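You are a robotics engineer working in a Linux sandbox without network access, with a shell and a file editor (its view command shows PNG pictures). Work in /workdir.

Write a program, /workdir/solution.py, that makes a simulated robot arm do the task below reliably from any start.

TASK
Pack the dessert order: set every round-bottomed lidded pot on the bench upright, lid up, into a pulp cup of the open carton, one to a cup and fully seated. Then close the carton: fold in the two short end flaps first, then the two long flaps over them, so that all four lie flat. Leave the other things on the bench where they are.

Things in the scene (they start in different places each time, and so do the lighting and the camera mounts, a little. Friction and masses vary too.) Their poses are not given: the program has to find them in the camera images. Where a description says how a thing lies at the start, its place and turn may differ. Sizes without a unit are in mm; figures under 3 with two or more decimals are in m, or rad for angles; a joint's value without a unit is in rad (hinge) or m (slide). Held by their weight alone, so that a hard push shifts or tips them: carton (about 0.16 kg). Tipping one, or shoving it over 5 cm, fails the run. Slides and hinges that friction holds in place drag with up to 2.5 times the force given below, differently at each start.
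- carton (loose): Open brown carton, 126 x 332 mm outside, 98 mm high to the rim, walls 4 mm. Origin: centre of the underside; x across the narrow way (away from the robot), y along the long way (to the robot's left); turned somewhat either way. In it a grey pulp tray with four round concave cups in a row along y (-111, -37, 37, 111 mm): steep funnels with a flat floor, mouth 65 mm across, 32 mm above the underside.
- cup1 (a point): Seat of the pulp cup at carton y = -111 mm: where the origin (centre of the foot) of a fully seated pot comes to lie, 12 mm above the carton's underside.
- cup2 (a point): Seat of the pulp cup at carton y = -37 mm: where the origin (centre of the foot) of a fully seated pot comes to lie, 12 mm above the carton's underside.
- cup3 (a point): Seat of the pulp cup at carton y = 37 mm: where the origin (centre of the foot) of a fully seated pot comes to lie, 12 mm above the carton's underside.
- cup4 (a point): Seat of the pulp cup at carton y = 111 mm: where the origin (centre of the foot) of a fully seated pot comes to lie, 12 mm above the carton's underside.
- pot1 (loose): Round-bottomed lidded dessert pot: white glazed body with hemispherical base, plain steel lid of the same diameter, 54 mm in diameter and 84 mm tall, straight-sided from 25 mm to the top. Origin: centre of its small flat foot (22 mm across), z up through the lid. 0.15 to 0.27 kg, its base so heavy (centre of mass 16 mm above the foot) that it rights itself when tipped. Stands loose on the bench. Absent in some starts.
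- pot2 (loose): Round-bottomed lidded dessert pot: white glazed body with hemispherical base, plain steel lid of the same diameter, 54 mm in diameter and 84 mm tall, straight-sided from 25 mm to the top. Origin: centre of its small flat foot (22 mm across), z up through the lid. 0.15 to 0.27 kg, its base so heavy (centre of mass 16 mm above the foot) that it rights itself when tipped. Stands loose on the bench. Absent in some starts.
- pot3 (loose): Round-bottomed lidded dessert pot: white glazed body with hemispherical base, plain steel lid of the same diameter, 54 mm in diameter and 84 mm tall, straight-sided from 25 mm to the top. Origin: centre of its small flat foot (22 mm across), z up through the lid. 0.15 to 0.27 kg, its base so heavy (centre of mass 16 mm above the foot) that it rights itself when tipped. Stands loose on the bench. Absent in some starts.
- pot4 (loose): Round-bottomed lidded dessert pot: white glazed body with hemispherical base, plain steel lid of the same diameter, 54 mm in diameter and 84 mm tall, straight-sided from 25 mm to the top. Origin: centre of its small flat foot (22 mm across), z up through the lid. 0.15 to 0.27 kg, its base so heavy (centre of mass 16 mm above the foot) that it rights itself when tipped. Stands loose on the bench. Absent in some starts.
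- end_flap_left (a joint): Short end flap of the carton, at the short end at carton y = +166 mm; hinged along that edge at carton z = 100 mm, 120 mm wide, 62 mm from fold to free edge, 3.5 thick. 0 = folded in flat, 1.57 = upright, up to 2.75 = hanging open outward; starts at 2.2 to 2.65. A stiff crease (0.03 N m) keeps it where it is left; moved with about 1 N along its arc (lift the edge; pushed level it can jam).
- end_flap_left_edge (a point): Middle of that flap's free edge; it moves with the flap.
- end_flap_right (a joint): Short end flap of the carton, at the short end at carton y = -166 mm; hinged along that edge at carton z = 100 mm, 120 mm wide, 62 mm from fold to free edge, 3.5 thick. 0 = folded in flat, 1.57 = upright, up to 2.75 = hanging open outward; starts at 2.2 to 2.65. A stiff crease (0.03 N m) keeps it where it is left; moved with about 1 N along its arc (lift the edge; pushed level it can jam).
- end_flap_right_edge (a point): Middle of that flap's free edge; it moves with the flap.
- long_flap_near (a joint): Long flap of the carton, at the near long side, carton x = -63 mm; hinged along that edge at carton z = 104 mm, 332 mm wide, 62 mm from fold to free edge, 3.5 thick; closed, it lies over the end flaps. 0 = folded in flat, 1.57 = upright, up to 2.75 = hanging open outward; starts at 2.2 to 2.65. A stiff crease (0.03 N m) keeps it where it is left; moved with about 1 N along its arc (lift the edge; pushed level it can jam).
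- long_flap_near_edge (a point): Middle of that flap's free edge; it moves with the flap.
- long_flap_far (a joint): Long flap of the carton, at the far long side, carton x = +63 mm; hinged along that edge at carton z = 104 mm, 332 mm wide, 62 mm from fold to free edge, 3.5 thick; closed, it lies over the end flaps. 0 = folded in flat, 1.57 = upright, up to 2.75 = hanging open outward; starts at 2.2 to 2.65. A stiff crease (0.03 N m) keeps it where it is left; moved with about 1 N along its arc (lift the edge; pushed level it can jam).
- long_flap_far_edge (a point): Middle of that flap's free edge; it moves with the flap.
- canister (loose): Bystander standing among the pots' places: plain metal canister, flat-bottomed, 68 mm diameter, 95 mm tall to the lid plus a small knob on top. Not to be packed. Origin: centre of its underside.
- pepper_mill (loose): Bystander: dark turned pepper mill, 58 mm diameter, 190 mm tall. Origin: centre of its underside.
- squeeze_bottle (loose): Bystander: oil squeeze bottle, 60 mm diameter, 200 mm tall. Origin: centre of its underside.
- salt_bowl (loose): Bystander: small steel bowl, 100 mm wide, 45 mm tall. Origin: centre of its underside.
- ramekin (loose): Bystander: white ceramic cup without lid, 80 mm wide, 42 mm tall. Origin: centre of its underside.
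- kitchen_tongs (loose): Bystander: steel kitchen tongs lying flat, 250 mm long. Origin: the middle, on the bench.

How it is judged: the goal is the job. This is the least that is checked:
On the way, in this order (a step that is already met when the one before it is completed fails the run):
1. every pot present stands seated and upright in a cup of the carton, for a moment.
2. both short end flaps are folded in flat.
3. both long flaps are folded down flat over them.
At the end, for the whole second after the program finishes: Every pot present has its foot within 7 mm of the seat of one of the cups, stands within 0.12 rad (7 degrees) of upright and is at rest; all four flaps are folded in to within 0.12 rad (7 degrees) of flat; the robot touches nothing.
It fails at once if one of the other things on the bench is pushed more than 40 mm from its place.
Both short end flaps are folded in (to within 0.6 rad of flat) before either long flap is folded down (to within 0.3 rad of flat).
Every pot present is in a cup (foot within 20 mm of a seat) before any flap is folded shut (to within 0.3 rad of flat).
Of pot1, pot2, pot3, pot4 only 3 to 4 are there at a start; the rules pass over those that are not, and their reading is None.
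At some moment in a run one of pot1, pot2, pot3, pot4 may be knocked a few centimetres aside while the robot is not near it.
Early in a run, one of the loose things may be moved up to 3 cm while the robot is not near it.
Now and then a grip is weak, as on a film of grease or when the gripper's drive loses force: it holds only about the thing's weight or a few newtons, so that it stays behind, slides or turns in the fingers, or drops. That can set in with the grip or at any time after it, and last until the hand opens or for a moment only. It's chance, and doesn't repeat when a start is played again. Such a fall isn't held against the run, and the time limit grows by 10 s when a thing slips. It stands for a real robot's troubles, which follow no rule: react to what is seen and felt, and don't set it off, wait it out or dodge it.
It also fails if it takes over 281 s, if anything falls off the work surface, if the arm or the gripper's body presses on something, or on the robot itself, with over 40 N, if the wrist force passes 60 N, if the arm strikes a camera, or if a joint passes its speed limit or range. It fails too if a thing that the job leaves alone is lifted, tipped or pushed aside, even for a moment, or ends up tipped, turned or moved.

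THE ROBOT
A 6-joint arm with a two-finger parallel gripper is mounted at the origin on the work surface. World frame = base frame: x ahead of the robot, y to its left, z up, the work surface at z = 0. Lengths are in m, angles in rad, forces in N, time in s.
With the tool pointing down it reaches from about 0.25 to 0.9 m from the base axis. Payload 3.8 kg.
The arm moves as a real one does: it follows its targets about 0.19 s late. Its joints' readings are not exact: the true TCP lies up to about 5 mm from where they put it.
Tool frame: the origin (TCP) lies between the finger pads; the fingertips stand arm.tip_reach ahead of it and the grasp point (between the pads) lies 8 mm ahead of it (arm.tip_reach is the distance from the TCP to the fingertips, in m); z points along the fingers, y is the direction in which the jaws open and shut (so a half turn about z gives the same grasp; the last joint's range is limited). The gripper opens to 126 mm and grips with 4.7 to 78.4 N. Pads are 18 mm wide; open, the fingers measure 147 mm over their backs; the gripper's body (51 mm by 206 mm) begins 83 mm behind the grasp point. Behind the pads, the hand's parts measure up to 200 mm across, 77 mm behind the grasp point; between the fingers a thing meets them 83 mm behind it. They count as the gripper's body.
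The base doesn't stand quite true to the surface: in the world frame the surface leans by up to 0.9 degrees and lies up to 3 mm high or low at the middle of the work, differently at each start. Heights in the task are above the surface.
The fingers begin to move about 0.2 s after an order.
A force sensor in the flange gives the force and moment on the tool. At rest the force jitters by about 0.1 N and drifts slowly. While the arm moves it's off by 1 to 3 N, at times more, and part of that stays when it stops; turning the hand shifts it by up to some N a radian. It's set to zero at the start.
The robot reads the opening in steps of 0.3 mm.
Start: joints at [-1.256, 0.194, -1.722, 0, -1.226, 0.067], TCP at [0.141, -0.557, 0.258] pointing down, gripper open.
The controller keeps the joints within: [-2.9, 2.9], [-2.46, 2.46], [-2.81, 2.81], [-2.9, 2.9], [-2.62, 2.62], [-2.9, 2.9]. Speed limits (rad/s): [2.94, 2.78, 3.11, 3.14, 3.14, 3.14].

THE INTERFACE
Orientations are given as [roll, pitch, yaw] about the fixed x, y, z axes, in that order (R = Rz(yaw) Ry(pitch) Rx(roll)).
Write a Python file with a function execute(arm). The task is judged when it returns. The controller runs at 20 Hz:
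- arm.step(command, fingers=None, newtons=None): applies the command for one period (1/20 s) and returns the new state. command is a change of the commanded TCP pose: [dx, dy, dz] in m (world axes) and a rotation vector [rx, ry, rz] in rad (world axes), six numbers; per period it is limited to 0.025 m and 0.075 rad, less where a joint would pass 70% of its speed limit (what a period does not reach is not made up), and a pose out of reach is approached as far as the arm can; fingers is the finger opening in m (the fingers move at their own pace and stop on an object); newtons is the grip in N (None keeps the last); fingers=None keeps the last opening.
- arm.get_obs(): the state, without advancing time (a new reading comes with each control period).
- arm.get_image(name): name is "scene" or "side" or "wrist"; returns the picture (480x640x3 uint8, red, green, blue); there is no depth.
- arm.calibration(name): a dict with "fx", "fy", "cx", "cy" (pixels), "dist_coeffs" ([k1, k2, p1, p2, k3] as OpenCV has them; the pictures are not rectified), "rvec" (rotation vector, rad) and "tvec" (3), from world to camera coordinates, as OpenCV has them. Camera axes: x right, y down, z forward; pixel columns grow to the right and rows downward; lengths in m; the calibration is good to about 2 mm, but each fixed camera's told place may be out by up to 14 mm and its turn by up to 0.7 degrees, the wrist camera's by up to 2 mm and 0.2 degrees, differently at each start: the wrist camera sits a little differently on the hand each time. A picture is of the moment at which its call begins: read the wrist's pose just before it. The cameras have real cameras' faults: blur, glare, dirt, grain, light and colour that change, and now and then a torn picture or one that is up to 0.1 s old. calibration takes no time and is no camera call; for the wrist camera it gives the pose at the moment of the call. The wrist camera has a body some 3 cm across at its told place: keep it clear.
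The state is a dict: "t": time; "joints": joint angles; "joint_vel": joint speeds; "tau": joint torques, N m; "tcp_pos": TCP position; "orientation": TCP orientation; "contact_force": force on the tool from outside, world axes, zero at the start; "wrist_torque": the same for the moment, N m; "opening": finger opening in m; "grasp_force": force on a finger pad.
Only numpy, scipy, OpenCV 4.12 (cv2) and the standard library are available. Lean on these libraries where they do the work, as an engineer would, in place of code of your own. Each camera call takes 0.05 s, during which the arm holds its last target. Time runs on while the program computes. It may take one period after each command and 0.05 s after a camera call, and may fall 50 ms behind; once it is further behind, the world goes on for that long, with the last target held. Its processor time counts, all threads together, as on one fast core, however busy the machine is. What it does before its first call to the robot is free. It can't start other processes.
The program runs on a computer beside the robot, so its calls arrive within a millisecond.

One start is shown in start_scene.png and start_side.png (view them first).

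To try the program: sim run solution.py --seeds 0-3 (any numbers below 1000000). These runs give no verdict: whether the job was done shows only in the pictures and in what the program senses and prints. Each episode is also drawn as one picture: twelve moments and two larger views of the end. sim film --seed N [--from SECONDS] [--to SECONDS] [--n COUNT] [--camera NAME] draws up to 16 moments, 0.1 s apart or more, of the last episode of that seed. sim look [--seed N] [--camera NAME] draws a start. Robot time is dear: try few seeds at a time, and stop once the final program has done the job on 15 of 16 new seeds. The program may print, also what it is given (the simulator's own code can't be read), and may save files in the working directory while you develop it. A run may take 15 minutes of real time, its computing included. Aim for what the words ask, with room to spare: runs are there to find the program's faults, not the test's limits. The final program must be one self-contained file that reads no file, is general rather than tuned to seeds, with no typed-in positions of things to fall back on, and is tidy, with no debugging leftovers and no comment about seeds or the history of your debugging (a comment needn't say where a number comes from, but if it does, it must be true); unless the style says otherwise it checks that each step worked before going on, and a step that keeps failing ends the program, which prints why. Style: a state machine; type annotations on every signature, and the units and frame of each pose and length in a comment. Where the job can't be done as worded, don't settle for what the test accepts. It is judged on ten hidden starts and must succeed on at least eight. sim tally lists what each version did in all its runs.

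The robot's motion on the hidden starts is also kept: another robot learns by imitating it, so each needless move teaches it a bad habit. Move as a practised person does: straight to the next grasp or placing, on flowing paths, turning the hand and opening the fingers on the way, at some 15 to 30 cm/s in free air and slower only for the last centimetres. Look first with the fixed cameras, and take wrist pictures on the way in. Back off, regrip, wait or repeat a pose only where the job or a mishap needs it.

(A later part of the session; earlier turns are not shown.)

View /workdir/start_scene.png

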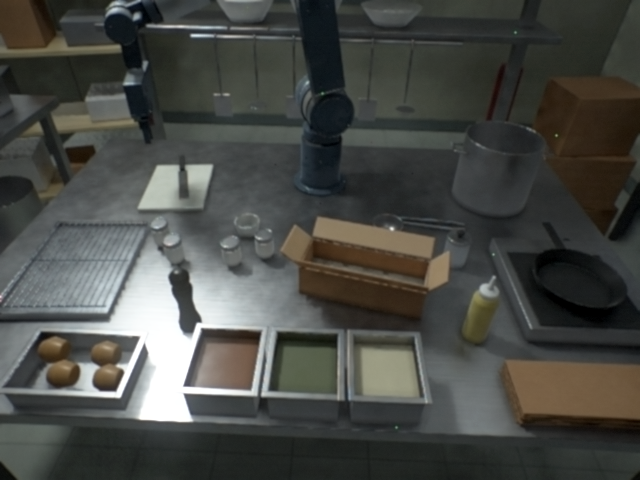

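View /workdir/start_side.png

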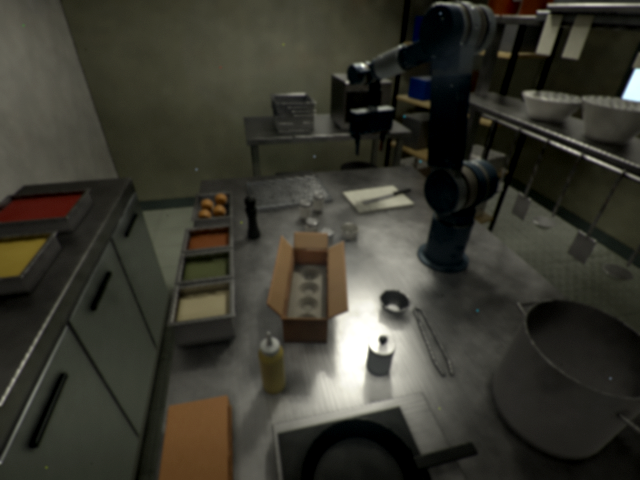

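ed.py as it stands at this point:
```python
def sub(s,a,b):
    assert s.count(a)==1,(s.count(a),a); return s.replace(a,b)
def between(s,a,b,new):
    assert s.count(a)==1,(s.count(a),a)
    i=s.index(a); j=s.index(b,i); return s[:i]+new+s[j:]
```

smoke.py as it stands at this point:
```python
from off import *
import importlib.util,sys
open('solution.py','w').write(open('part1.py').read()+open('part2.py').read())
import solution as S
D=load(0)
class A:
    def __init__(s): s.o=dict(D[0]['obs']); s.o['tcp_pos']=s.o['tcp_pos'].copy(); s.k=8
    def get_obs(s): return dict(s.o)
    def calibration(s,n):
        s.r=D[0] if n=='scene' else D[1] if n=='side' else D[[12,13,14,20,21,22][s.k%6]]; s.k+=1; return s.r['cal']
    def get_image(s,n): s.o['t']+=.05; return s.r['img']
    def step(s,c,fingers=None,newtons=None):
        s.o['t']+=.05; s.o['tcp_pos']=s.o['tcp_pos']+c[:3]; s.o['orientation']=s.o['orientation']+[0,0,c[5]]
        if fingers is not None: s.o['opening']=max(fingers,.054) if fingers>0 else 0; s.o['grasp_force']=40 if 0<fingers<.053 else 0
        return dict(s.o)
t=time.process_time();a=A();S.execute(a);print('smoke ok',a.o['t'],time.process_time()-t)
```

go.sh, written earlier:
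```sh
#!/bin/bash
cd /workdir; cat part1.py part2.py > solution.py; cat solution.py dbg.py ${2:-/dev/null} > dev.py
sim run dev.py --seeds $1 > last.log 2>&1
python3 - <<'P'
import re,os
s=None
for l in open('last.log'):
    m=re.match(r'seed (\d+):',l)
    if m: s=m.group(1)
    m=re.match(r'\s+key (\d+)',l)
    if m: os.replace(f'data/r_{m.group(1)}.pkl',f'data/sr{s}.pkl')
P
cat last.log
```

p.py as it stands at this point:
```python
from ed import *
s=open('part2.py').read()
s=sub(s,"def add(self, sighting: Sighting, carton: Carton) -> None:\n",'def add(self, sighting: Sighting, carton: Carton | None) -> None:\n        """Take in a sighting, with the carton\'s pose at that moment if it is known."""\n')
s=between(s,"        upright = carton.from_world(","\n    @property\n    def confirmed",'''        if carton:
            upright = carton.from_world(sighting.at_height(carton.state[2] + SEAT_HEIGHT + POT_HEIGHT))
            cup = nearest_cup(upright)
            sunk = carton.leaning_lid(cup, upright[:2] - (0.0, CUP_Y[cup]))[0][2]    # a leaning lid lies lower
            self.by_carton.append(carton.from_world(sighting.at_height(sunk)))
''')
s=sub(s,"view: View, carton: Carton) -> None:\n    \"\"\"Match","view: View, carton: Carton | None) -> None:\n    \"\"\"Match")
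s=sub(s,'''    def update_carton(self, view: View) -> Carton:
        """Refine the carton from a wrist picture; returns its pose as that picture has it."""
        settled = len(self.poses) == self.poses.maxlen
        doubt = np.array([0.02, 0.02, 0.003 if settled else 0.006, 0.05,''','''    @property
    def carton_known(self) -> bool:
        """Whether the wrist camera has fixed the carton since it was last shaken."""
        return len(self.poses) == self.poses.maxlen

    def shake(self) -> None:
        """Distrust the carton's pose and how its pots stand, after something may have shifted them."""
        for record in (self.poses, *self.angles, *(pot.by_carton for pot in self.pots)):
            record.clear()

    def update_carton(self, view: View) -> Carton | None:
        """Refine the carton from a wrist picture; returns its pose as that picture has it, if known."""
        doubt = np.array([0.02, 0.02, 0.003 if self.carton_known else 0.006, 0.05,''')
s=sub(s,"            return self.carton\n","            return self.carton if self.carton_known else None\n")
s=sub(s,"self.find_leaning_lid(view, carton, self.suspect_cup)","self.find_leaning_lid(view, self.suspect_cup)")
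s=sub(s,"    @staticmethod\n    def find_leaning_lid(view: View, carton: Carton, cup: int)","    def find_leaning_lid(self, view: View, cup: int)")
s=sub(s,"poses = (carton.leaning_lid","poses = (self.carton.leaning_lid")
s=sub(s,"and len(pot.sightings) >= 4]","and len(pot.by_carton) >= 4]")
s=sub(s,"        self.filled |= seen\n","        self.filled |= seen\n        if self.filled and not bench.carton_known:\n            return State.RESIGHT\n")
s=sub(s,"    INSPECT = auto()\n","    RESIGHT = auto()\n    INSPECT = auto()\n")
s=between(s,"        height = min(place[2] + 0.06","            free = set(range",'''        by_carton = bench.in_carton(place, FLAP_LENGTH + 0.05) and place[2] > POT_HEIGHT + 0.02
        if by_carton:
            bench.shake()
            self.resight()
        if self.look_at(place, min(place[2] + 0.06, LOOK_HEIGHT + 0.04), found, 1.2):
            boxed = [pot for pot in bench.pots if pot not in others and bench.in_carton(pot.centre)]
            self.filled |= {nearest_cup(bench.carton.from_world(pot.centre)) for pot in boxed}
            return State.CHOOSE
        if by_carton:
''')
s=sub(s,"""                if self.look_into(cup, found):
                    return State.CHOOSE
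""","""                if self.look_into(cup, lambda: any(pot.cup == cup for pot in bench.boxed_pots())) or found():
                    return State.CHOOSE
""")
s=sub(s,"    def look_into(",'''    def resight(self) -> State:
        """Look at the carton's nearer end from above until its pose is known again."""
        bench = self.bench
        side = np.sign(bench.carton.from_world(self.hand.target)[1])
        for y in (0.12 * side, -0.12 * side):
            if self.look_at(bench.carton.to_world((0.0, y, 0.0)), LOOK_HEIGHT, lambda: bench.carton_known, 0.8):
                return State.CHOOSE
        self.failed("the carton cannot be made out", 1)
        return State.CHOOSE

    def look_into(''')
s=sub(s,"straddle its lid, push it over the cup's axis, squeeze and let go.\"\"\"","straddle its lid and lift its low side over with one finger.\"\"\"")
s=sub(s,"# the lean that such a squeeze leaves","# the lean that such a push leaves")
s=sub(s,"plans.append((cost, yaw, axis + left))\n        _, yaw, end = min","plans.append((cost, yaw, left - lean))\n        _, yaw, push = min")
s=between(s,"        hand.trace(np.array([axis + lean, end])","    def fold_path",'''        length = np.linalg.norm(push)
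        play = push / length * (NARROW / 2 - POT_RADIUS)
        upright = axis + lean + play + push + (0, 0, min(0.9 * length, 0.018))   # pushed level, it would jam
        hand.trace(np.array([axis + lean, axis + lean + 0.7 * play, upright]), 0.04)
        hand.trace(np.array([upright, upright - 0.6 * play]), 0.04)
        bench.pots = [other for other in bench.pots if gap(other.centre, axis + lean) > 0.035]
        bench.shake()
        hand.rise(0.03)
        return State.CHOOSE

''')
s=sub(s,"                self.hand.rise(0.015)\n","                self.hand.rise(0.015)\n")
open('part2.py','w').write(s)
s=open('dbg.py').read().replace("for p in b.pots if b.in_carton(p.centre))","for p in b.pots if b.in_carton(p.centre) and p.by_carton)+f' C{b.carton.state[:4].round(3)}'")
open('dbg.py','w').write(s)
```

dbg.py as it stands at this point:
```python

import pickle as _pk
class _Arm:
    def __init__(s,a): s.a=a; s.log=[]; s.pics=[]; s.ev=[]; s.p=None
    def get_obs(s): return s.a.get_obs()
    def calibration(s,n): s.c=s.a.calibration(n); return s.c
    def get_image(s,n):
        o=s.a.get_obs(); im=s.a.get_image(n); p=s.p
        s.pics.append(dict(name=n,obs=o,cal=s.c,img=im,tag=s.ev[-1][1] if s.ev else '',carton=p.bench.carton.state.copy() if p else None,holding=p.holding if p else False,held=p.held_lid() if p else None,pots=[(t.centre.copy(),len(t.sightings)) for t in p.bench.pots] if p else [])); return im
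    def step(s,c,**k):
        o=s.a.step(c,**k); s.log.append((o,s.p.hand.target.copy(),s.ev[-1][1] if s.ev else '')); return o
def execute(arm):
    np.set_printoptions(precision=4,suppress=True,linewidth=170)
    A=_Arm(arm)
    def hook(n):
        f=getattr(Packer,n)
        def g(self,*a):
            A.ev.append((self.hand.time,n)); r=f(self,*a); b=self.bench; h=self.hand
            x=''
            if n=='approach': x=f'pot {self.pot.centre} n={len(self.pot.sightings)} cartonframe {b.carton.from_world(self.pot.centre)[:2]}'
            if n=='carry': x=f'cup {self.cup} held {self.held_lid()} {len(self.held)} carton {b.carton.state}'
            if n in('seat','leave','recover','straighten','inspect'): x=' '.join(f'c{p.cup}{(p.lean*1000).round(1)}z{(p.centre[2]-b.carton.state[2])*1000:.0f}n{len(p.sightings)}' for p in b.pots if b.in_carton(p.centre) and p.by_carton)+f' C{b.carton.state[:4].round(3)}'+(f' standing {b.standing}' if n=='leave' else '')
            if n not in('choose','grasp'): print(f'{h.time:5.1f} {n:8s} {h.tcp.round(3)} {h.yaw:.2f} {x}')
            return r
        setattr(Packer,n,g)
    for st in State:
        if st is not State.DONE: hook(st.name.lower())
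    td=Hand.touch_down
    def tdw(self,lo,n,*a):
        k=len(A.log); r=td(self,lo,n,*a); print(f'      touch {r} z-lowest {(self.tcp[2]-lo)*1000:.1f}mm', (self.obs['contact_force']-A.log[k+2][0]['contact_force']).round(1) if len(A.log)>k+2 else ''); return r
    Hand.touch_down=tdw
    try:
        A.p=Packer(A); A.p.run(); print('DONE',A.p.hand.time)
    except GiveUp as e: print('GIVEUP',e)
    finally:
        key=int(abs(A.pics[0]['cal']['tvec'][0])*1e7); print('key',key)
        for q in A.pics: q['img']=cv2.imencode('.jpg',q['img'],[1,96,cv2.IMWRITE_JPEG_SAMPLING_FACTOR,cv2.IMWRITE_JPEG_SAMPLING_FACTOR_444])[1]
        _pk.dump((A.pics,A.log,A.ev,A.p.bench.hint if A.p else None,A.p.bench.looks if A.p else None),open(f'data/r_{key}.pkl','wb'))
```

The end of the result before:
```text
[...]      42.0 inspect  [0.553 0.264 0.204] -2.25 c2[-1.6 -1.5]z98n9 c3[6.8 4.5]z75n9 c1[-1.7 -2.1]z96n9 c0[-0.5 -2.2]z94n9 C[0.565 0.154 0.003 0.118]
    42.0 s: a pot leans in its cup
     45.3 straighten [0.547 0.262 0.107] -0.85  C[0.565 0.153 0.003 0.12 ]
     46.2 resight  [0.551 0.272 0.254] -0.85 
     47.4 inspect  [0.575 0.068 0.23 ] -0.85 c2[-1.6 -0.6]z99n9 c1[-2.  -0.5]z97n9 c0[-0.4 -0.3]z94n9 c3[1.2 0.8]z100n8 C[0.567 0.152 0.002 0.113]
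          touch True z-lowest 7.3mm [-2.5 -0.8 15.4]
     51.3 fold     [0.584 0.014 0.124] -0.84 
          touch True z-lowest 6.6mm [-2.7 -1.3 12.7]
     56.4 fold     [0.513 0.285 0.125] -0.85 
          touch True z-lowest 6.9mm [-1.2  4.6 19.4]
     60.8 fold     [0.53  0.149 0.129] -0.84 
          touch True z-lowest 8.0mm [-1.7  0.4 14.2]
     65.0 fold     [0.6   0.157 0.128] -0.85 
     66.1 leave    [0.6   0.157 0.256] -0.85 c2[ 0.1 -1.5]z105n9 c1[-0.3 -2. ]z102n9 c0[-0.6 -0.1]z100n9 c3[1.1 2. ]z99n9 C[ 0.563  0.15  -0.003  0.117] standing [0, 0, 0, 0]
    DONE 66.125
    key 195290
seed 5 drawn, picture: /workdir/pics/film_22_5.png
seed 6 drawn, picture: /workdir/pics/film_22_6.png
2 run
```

```bash
cd /workdir; cat > p.py <<'E'
from ed import *
s=open('part2.py').read()
s=sub(s,"        hand.rise(0.03)\n        return State.CHOOSE\n\n    def fold_path","        hand.rise(0.03)\n        self.resight()\n        return State.INSPECT\n\n    def fold_path")
open('part2.py','w').write(s)
s=open('dbg.py').read()
s=s.replace("if n not in('choose','grasp')","if n=='approach': x+=f' room {self.grasp_plan(self.pot)[2]*1000:.0f}'\n            if n=='carry': x=f'cup {self.cup} held {(self.held_lid()*1000).round(1)} C {b.carton.state.round(3)}'\n            if n not in('choose','grasp','fold')")
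s=between(s,"print(f'      touch","; return r","A.t.append(f'{(self.tcp[2]-lo)*1000:.1f}'+('' if r else '!'))")
s=s.replace("A=_Arm(arm)","A=_Arm(arm); A.t=[]").replace("print('DONE',A.p.hand.time)","print('DONE',A.p.hand.time,'touch',*A.t)")
open('dbg.py','w').write(s)
E
python3 p.py && python3 smoke.py > sm.log && ./go.sh 7-12 | grep -v "drawn\|printed:\|key" | cut -c1-190
```

```text
seed 7: ran (52.14 s, 0.99 s of it while the program computed)
  peaks (forces smoothed over 0.04 s; joint_speed as a share of its limit): {'wrist_N': 23.11, 'joint_speed': 0.33}
      2.0 search   [ 0.286 -0.375  0.303] -1.32 
      5.7 approach [ 0.343 -0.304  0.088] -2.22 pot [ 0.3424 -0.3043  0.0823] n=9 cartonframe [-0.1967 -0.5136] room 18
     10.6 carry    [0.491 0.259 0.128] -1.77 cup 2 held [ 0.  -1.3  0.8] C [0.495 0.223 0.011 0.095 2.583 2.461 2.262 2.198]
     12.4 seat     [0.486 0.257 0.122] -1.77  C[0.495 0.223 0.011 0.095]
     13.5 resight  [0.482 0.334 0.275] -1.77 
     17.0 approach [ 0.541 -0.184  0.087] -1.62 pot [ 0.5407 -0.185   0.085 ] n=9 cartonframe [ 0.0042 -0.4058] room 51
     20.9 carry    [0.499 0.184 0.115] -1.62 cup 1 held [ 1.  -1.4 -3. ] C [0.496 0.22  0.006 0.113 2.367 2.461 2.395 2.13 ]
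     22.4 seat     [0.494 0.182 0.109] -1.62 c2[1.2 2.7]z95n9 C[0.496 0.22  0.006 0.113]
     25.2 approach [ 0.448 -0.274  0.089] -1.54 pot [ 0.4478 -0.2751  0.0812] n=9 cartonframe [-0.1042 -0.4864] room 161
     29.2 carry    [0.507 0.11  0.113] -1.54 cup 0 held [ 1.8 -1.3 -1.9] C [0.497 0.219 0.003 0.106 2.374 2.461 2.396 2.231]
     30.6 seat     [0.502 0.109 0.114] -1.54 c2[1.2 2.7]z98n9 c1[ 0.8 -0.2]z100n4 C[0.497 0.219 0.003 0.106]
     31.3 inspect  [0.508 0.11  0.198] -1.54 c2[1.2 2.7]z99n9 c1[ 0.8 -0.4]z100n5 c0[0.7 0.9]z99n4 C[0.496 0.219 0.003 0.107]
     50.5 leave    [0.462 0.218 0.257] -1.52 c2[1.6 0.6]z94n9 c1[1.6 0.1]z95n9 c0[0.8 0.8]z95n6 C[0.495 0.222 0.007 0.083] standing [0, 0, 0, 0]
    DONE 50.5167 touch 5.9 8.8 10.7 6.2 5.9 4.6 3.8
seed 8: ran (77.02 s, 1.27 s of it while the program computed)
  peaks (forces smoothed over 0.04 s; joint_speed as a share of its limit): {'wrist_N': 21.68, 'joint_speed': 0.49}
      1.9 search   [ 0.202 -0.392  0.302] -1.32 
      3.8 approach [ 0.452 -0.368  0.095] -1.53 pot [ 0.4497 -0.3656  0.0849] n=9 cartonframe [-0.3801 -0.3676] room 21
      8.3 carry    [0.494 0.22  0.115] -1.18 cup 2 held [-0.3 -0.4 -0.1] C [0.518 0.192 0.001 0.683 2.39  2.398 2.439 2.45 ]
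     10.1 seat     [0.489 0.217 0.112] -1.18 c2[ -2.9 -10.3]z77n2 C[0.518 0.192 0.001 0.683]
     12.8 approach [ 0.589 -0.235  0.091] -1.03 pot [ 0.5885 -0.2349  0.0839] n=9 cartonframe [-0.2155 -0.3742] room 84
     17.2 carry    [0.449 0.278 0.112] -1.03 cup 3 held [ 0.2 -0.4 -2. ] C [0.519 0.192 0.001 0.679 2.398 2.398 2.448 2.45 ]
     18.6 seat     [0.444 0.275 0.114] -1.03 c2[-3.7  0.1]z95n9 c3[-3.7 -0.6]z96n2 C[0.519 0.192 0.001 0.679]
    33.6 s: the pot is not where it was seen
     33.6 approach [ 0.446 -0.47   0.155] -0.31 pot [ 0.4453 -0.4693  0.0818] n=3 cartonframe [-0.4765 -0.463 ] room 18
     35.6 approach [ 0.503 -0.397  0.091] -0.62 pot [ 0.5021 -0.3971  0.0848] n=9 cartonframe [-0.3867 -0.4434] room 32
     40.1 carry    [0.541 0.163 0.114] -0.62 cup 1 held [-0.1  0.3 -0.6] C [ 0.517  0.192 -0.001  0.689  2.406  2.398  2.443  2.451]
     41.8 seat     [0.536 0.161 0.11 ] -0.62 c2[-3.2  0.8]z97n9 c3[-3.7 -0.2]z98n6 c0[3.9 0.3]z92n3 c1[ 1.9 -4.6]z80n2 C[ 0.517  0.192 -0.001  0.689]
    44.1 s: the pot is not where it was seen
     44.1 approach [ 0.544 -0.384  0.189] -0.75 pot [ 0.5403 -0.5544  0.0705] n=9 cartonframe [-0.4553 -0.5915] room 140
     44.5 search   [ 0.543 -0.478  0.203] -0.75 
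     44.7 search   [ 0.54  -0.492  0.23 ] -0.75 
     45.1 search   [ 0.493 -0.508  0.277] -0.75 
     47.7 search   [0.271 0.066 0.299] -0.75 
     47.9 search   [0.256 0.099 0.289] -0.75 
     48.7 search   [0.289 0.255 0.301] -0.75 
     50.2 approach [0.347 0.364 0.092] -0.88 pot [0.347  0.3646 0.0838] n=8 cartonframe [-0.0182  0.2424] room 6
     54.0 carry    [0.588 0.106 0.11 ] -0.88 cup 0 held [ 0.7 -0.4 -0.8] C [0.519 0.191 0.    0.682 2.411 2.3   2.373 2.449]
     55.6 seat     [0.584 0.103 0.105] -0.88 c2[-0.   0.7]z94n9 c3[0.7 0.7]z93n9 c1[0.8 0.5]z91n8 c0[-0.5 -0.1]z97n1 C[0.519 0.191 0.    0.682]
     56.0 inspect  [0.589 0.105 0.183] -0.88 c2[-0.   0.7]z94n9 c3[0.7 0.7]z93n9 c1[0.8 0.5]z91n8 c0[-0.4  0.2]z97n4 C[ 0.519  0.192 -0.     0.683]
     75.2 leave    [0.542 0.21  0.253] -0.98 c2[ 1.5 -3.5]z94n9 c3[-0.4 -5.6]z91n9 c1[ 1.9 -3. ]z93n9 c0[-0.4  0.2]z95n6 C[0.515 0.19  0.002 0.69 ] standing [0, 0, 0, 0]
    DONE 75.25 touch 7.5 10.5 8.8 8.8 6.3 5.8 5.6 5.4
seed 9: ran (62.8 s, 1.05 s of it while the program computed)
  peaks (forces smoothed over 0.04 s; joint_speed as a share of its limit): {'wrist_N': 42.39, 'joint_speed': 0.47}
      1.8 search   [ 0.294 -0.467  0.305] -1.32 
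      3.5 approach [ 0.524 -0.327  0.09 ] -1.59 pot [ 0.5234 -0.3264  0.0836] n=9 cartonframe [ 0.0536 -0.2995] room 39
      6.7 carry    [ 0.548 -0.082  0.114] -1.59 cup 1 held [ 0.9  1.5 -3. ] C [ 0.558 -0.048  0.004 -0.324  2.474  2.485  2.28   2.25 ]
      8.6 seat     [ 0.543 -0.081  0.102] -1.59 c1[ 0.5 -2. ]z93n1 C[ 0.558 -0.048  0.004 -0.324]
     10.8 approach [ 0.401 -0.31   0.093] -1.76 pot [ 0.4002 -0.3104  0.086 ] n=9 cartonframe [-0.0676 -0.2989] room 47
     14.6 carry    [ 0.573 -0.011  0.113] -1.76 cup 2 held [ 1.3  1.6 -3. ] C [ 0.559 -0.047  0.004 -0.327  2.462  2.485  2.294  2.236]
     16.3 seat     [ 0.568 -0.012  0.1  ] -1.76 c1[-0.5 -0.9]z92n9 c2[-0.9 -2.9]z92n2 C[ 0.559 -0.047  0.004 -0.327]
     19.1 approach [ 0.645 -0.248  0.089] -0.37 pot [ 0.6471 -0.251   0.0831] n=9 cartonframe [ 0.1469 -0.1632] room 16
     22.9 carry    [ 0.525 -0.154  0.11 ] -1.59 cup 0 held [-0.4  1.4 -3. ] C [ 0.558 -0.049  0.002 -0.323  2.465  2.485  2.275  2.274]
     24.6 seat     [ 0.519 -0.153  0.102] -1.59 c1[-0.6 -0.2]z94n9 c2[-1.  -1.7]z95n6 c0[ 0.4 -0.4]z94n1 C[ 0.558 -0.049  0.002 -0.323]
     27.0 search   [0.405 0.311 0.302] -1.59 
     28.7 approach [0.381 0.408 0.093] -1.73 pot [0.3814 0.4079 0.0847] n=8 cartonframe [-0.3063  0.3777] room 133
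    29.5 s: the pot slipped out of the fingers
     29.5 carry    [0.377 0.404 0.106] -1.73 cup 3 held [1.  1.4 0.8] C [ 0.554 -0.047  0.002 -0.319  2.458  2.47   2.3    2.257]
     30.2 recover  [0.378 0.404 0.168] -1.73 c1[-0.6  1. ]z91n9 c2[-0.2  0.3]z94n9 c0[-0.1  0.3]z94n8 C[ 0.554 -0.047  0.002 -0.319]
     31.1 approach [0.375 0.404 0.092] -1.83 pot [0.3747 0.4037 0.0845] n=8 cartonframe [-0.3113  0.3717] room 140
    31.9 s: the pot slipped out of the fingers
     31.9 carry    [0.371 0.399 0.105] -1.83 cup 3 held [0.7 1.4 0.5] C [ 0.554 -0.047  0.002 -0.319  2.458  2.47   2.3    2.257]
     32.6 recover  [0.371 0.4   0.168] -1.83 c1[-0.6  1. ]z91n9 c2[-0.2  0.3]z94n9 c0[-0.1  0.3]z94n8 C[ 0.554 -0.047  0.002 -0.319]
     33.5 approach [0.369 0.402 0.091] -1.87 pot [0.3694 0.4013 0.0842] n=8 cartonframe [-0.3155  0.3677] room 146
     37.6 carry    [0.593 0.059 0.11 ] -1.87 cup 3 held [ 0.4  1.7 -0.6] C [ 0.556 -0.046  0.    -0.324  2.458  2.472  2.308  2.258]
     39.2 seat     [0.588 0.059 0.1  ] -1.87 c1[0.1 2.5]z91n9 c2[ 1.9 -1.8]z96n9 c0[-0.1  0.3]z96n8 c3[ 0.9 -1.7]z96n2 C[ 0.556 -0.046  0.    -0.324]
     39.6 inspect  [0.59  0.059 0.172] -1.87 c1[0.1 2.5]z91n9 c2[ 1.9 -1.8]z96n9 c0[-0.1  0.3]z96n8 c3[ 0.8 -1.4]z96n4 C[ 0.556 -0.046  0.    -0.324]
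    39.8 s: a pot leans in its cup
    41.8 s: the hand bumped into something
     61.2 leave    [ 0.523 -0.035  0.253] -2.41 c1[-0.3  0.7]z94n9 c2[-1.5  0.5]z96n9 c0[-0.5  0.2]z92n9 c3[0.1 0.8]z92n9 C[ 0.557 -0.046  0.002 -0.33 ] standing [0, 0, 0, 0]
    DONE 61.1667 touch 4.6 6.3 6.9 8.5 5.5 7.8 8.3 6.9
seed 10: stopped at 30.63 s: the force at the wrist passed 60 N (30.63 s, 0.71 s of it while the program computed)
  peaks (forces smoothed over 0.04 s; joint_speed as a share of its limit): {'wrist_N': 63.98, 'joint_speed': 0.41}
      2.0 search   [ 0.295 -0.383  0.302] -1.32 
      3.9 approach [ 0.519 -0.283  0.089] -2.15 pot [ 0.5183 -0.2837  0.0827] n=9 cartonframe [ 0.0463 -0.2831] room 21
    4.7 s: the pot slipped out of the fingers
      4.7 carry    [ 0.515 -0.282  0.114] -2.15 cup 1 held [ 1.3 -0.6  0.3] C [ 0.602 -0.009  0.001 -0.46   2.415  2.373  2.602  2.666]
      5.4 recover  [ 0.515 -0.283  0.176] -2.15  C[ 0.602 -0.009  0.001 -0.46 ]
      6.3 approach [ 0.509 -0.286  0.091] -2.11 pot [ 0.5091 -0.2852  0.0828] n=8 cartonframe [ 0.0388 -0.2885] room 28
      9.5 carry    [ 0.589 -0.056  0.114] -2.11 cup 1 held [-0.2 -0.5  1.1] C [ 0.606 -0.022 -0.    -0.473  2.307  2.373  2.584  2.564]
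     11.2 seat     [ 0.584 -0.056  0.101] -2.11 c1[-0.6 -1.3]z96n2 C[ 0.606 -0.022 -0.    -0.473]
     14.3 approach [ 0.388 -0.282  0.089] -2.08 pot [ 0.3874 -0.2816  0.0831] n=9 cartonframe [-0.0764 -0.3316] room 96
     17.8 carry    [ 0.556 -0.121  0.109] -2.08 cup 0 held [ 0.7 -0.5 -1.9] C [ 0.606 -0.022 -0.    -0.473  2.318  2.373  2.584  2.564]
     19.4 seat     [ 0.551 -0.12   0.108] -2.08 c1[-0.6 -0.9]z96n5 c0[-0.4 -0.7]z96n2 C[ 0.606 -0.022 -0.    -0.473]
     21.7 search   [0.494 0.31  0.306] -1.99 
     23.2 approach [0.502 0.395 0.095] -2.03 pot [0.5013 0.3945 0.0873] n=8 cartonframe [-0.2773  0.3251] room 38
     27.1 carry    [0.655 0.079 0.113] -2.03 cup 3 held [ 0.4 -0.5 -0.7] C [ 0.605 -0.021  0.    -0.463  2.311  2.233  2.555  2.564]
     28.7 seat     [0.65  0.077 0.109] -2.03 c1[-0.5  7.2]z89n9 c0[-1.1  0. ]z95n9 c3[-0.2 -0.8]z96n2 C[ 0.605 -0.021  0.    -0.463]
    28.7 s: a pot leans in its cup
seed 11: ran (56.39 s, 1.04 s of it while the program computed)
  peaks (forces smoothed over 0.04 s; joint_speed as a share of its limit): {'wrist_N': 24.1, 'joint_speed': 0.33}
      1.8 search   [ 0.251 -0.419  0.303] -1.32 
      3.4 approach [ 0.351 -0.339  0.091] -1.55 pot [ 0.3496 -0.3398  0.0813] n=9 cartonframe [-0.0897 -0.4836] room 87
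      7.4 carry    [0.5   0.097 0.109] -1.55 cup 1 held [ 0.7  1.3 -0.7] C [ 0.505  0.134 -0.004 -0.182  2.655  2.321  2.49   2.543]
      8.7 seat     [0.495 0.097 0.102] -1.55 c1[ 0.  -0.7]z97n2 C[ 0.505  0.134 -0.004 -0.182]
     11.4 approach [ 0.585 -0.356  0.089] -1.64 pot [ 0.5847 -0.3557  0.0816] n=8 cartonframe [ 0.1656 -0.4684] room 24
     15.8 carry    [0.515 0.173 0.108] -1.64 cup 2 held [ 0.6  1.4 -2.4] C [ 0.506  0.137 -0.004 -0.177  2.662  2.321  2.49   2.543]
     17.2 seat     [0.51  0.171 0.103] -1.64 c1[-0.9 -3.3]z97n9 c2[-0.6 -2.8]z91n1 C[ 0.506  0.137 -0.004 -0.177]
     20.6 approach [ 0.527 -0.457  0.089] -1.71 pot [ 0.5266 -0.4565  0.0841] n=9 cartonframe [ 0.1265 -0.5783] room 21
     24.8 carry    [0.489 0.025 0.106] -1.71 cup 0 held [ 0.5  1.3 -2. ] C [ 0.507  0.134 -0.003 -0.183  2.654  2.321  2.49   2.527]
     26.2 seat     [0.484 0.024 0.103] -1.71 c1[-1.  -2.2]z96n9 c2[-1.  -1.8]z94n5 c0[ 1.  -7.7]z92n1 C[ 0.507  0.134 -0.003 -0.183]
     27.7 search   [0.392 0.192 0.301] -1.71 
     29.8 approach [0.355 0.277 0.085] -0.43 pot [0.3554 0.276  0.0778] n=9 cartonframe [-0.1707  0.1168] room 20
     33.3 carry    [0.525 0.246 0.109] -1.44 cup 3 held [ 1.2  1.4 -0.7] C [ 0.506  0.136 -0.003 -0.161  2.656  2.263  2.413  2.514]
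     35.0 seat     [0.52  0.244 0.101] -1.44 c1[-0.9  0.1]z92n9 c2[ 0.9 -1.4]z95n9 c0[-0.4  0.1]z93n9 C[ 0.506  0.136 -0.003 -0.161]
     35.6 inspect  [0.524 0.245 0.196] -1.44 c1[-0.7 -0. ]z93n9 c2[ 0.4 -1.5]z95n9 c0[-0.4  0.1]z93n9 c3[-0.1 -1.5]z96n4 C[ 0.506  0.137 -0.003 -0.168]
     54.8 leave    [0.541 0.131 0.251] -1.45 c1[ 0.7 -2. ]z92n9 c2[-2.2 -1.1]z93n9 c0[-0.2 -0.9]z90n9 c3[0.  0.9]z91n9 C[ 0.506  0.139 -0.003 -0.167] standing [0, 0, 0, 0]
    DONE 54.825 touch 12.7 9.9 10.1 8.1 6.4 6.4 5.7 7.8
seed 12: ran (54.65 s, 1.05 s of it while the program computed)
  peaks (forces smoothed over 0.04 s; joint_speed as a share of its limit): {'wrist_N': 22.01, 'joint_speed': 0.24}
      1.9 search   [ 0.256 -0.423  0.302] -1.32 
      3.5 approach [ 0.326 -0.346  0.093] -1.46 pot [ 0.3245 -0.3466  0.086 ] n=9 cartonframe [-0.2415 -0.3849] room 19
      7.8 carry    [0.55  0.083 0.114] -1.46 cup 2 held [ 0.2  0.1 -3. ] C [0.551 0.046 0.004 0.032 2.616 2.525 2.331 2.364]
      9.3 seat     [0.545 0.082 0.107] -1.46 c2[-0.7 -1.3]z96n1 C[0.551 0.046 0.004 0.032]
     11.8 approach [ 0.507 -0.256  0.095] -1.52 pot [ 0.5067 -0.2557  0.0892] n=9 cartonframe [-0.0548 -0.2993] room 31
     15.3 carry    [0.552 0.008 0.112] -1.52 cup 1 held [ 0.5  0.  -3. ] C [0.55  0.045 0.003 0.031 2.623 2.525 2.347 2.336]
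     16.7 seat     [0.547 0.008 0.113] -1.52 c2[-0.7 -1.3]z97n5 c1[-0.6  0.3]z98n2 C[0.55  0.045 0.003 0.031]
     19.1 approach [ 0.417 -0.318  0.093] -1.90 pot [ 0.4168 -0.3185  0.0865] n=9 cartonframe [-0.1447 -0.3595] room 22
     23.4 carry    [0.546 0.157 0.115] -1.84 cup 3 held [ 0.7  0.1 -3. ] C [0.549 0.046 0.002 0.032 2.599 2.525 2.357 2.336]
     25.1 seat     [0.541 0.155 0.105] -1.84 c2[-0. -1.]z96n9 c1[-1.   0.9]z98n9 c3[ 1.2 -1.9]z86n1 C[0.549 0.046 0.002 0.032]
     26.1 search   [0.509 0.233 0.291] -1.84 
     27.8 approach [0.541 0.307 0.097] -1.53 pot [0.5406 0.3062 0.0882] n=9 cartonframe [0.0013 0.2615] room 19
     31.7 carry    [ 0.554 -0.066  0.115] -1.53 cup 0 held [0.  0.  0.7] C [0.551 0.045 0.004 0.031 2.597 2.431 2.326 2.31 ]
     33.1 seat     [ 0.55  -0.067  0.113] -1.53 c2[1.  0.8]z91n9 c1[-0.4  1. ]z94n9 c3[0.4 1.4]z90n9 c0[-0.   0.8]z97n1 C[0.55  0.044 0.004 0.033]
     33.5 inspect  [ 0.554 -0.067  0.187] -1.53 c2[1.  0.8]z92n9 c1[-0.4  1. ]z94n9 c3[0.4 1.4]z90n9 c0[-0.1  0.7]z98n4 C[0.551 0.045 0.004 0.032]
     53.1 leave    [0.515 0.043 0.255] -1.50 c2[2.9 0.6]z93n9 c1[1.4 0. ]z91n9 c3[ 3.  -4.9]z91n9 c0[-0.   0.7]z97n6 C[0.548 0.045 0.004 0.031] standing [0, 0, 0, 0]
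    DONE 53.1 touch 8.5 11.1 8.2 10.8 5.8 4.4 5.8 5.0
6 run
```

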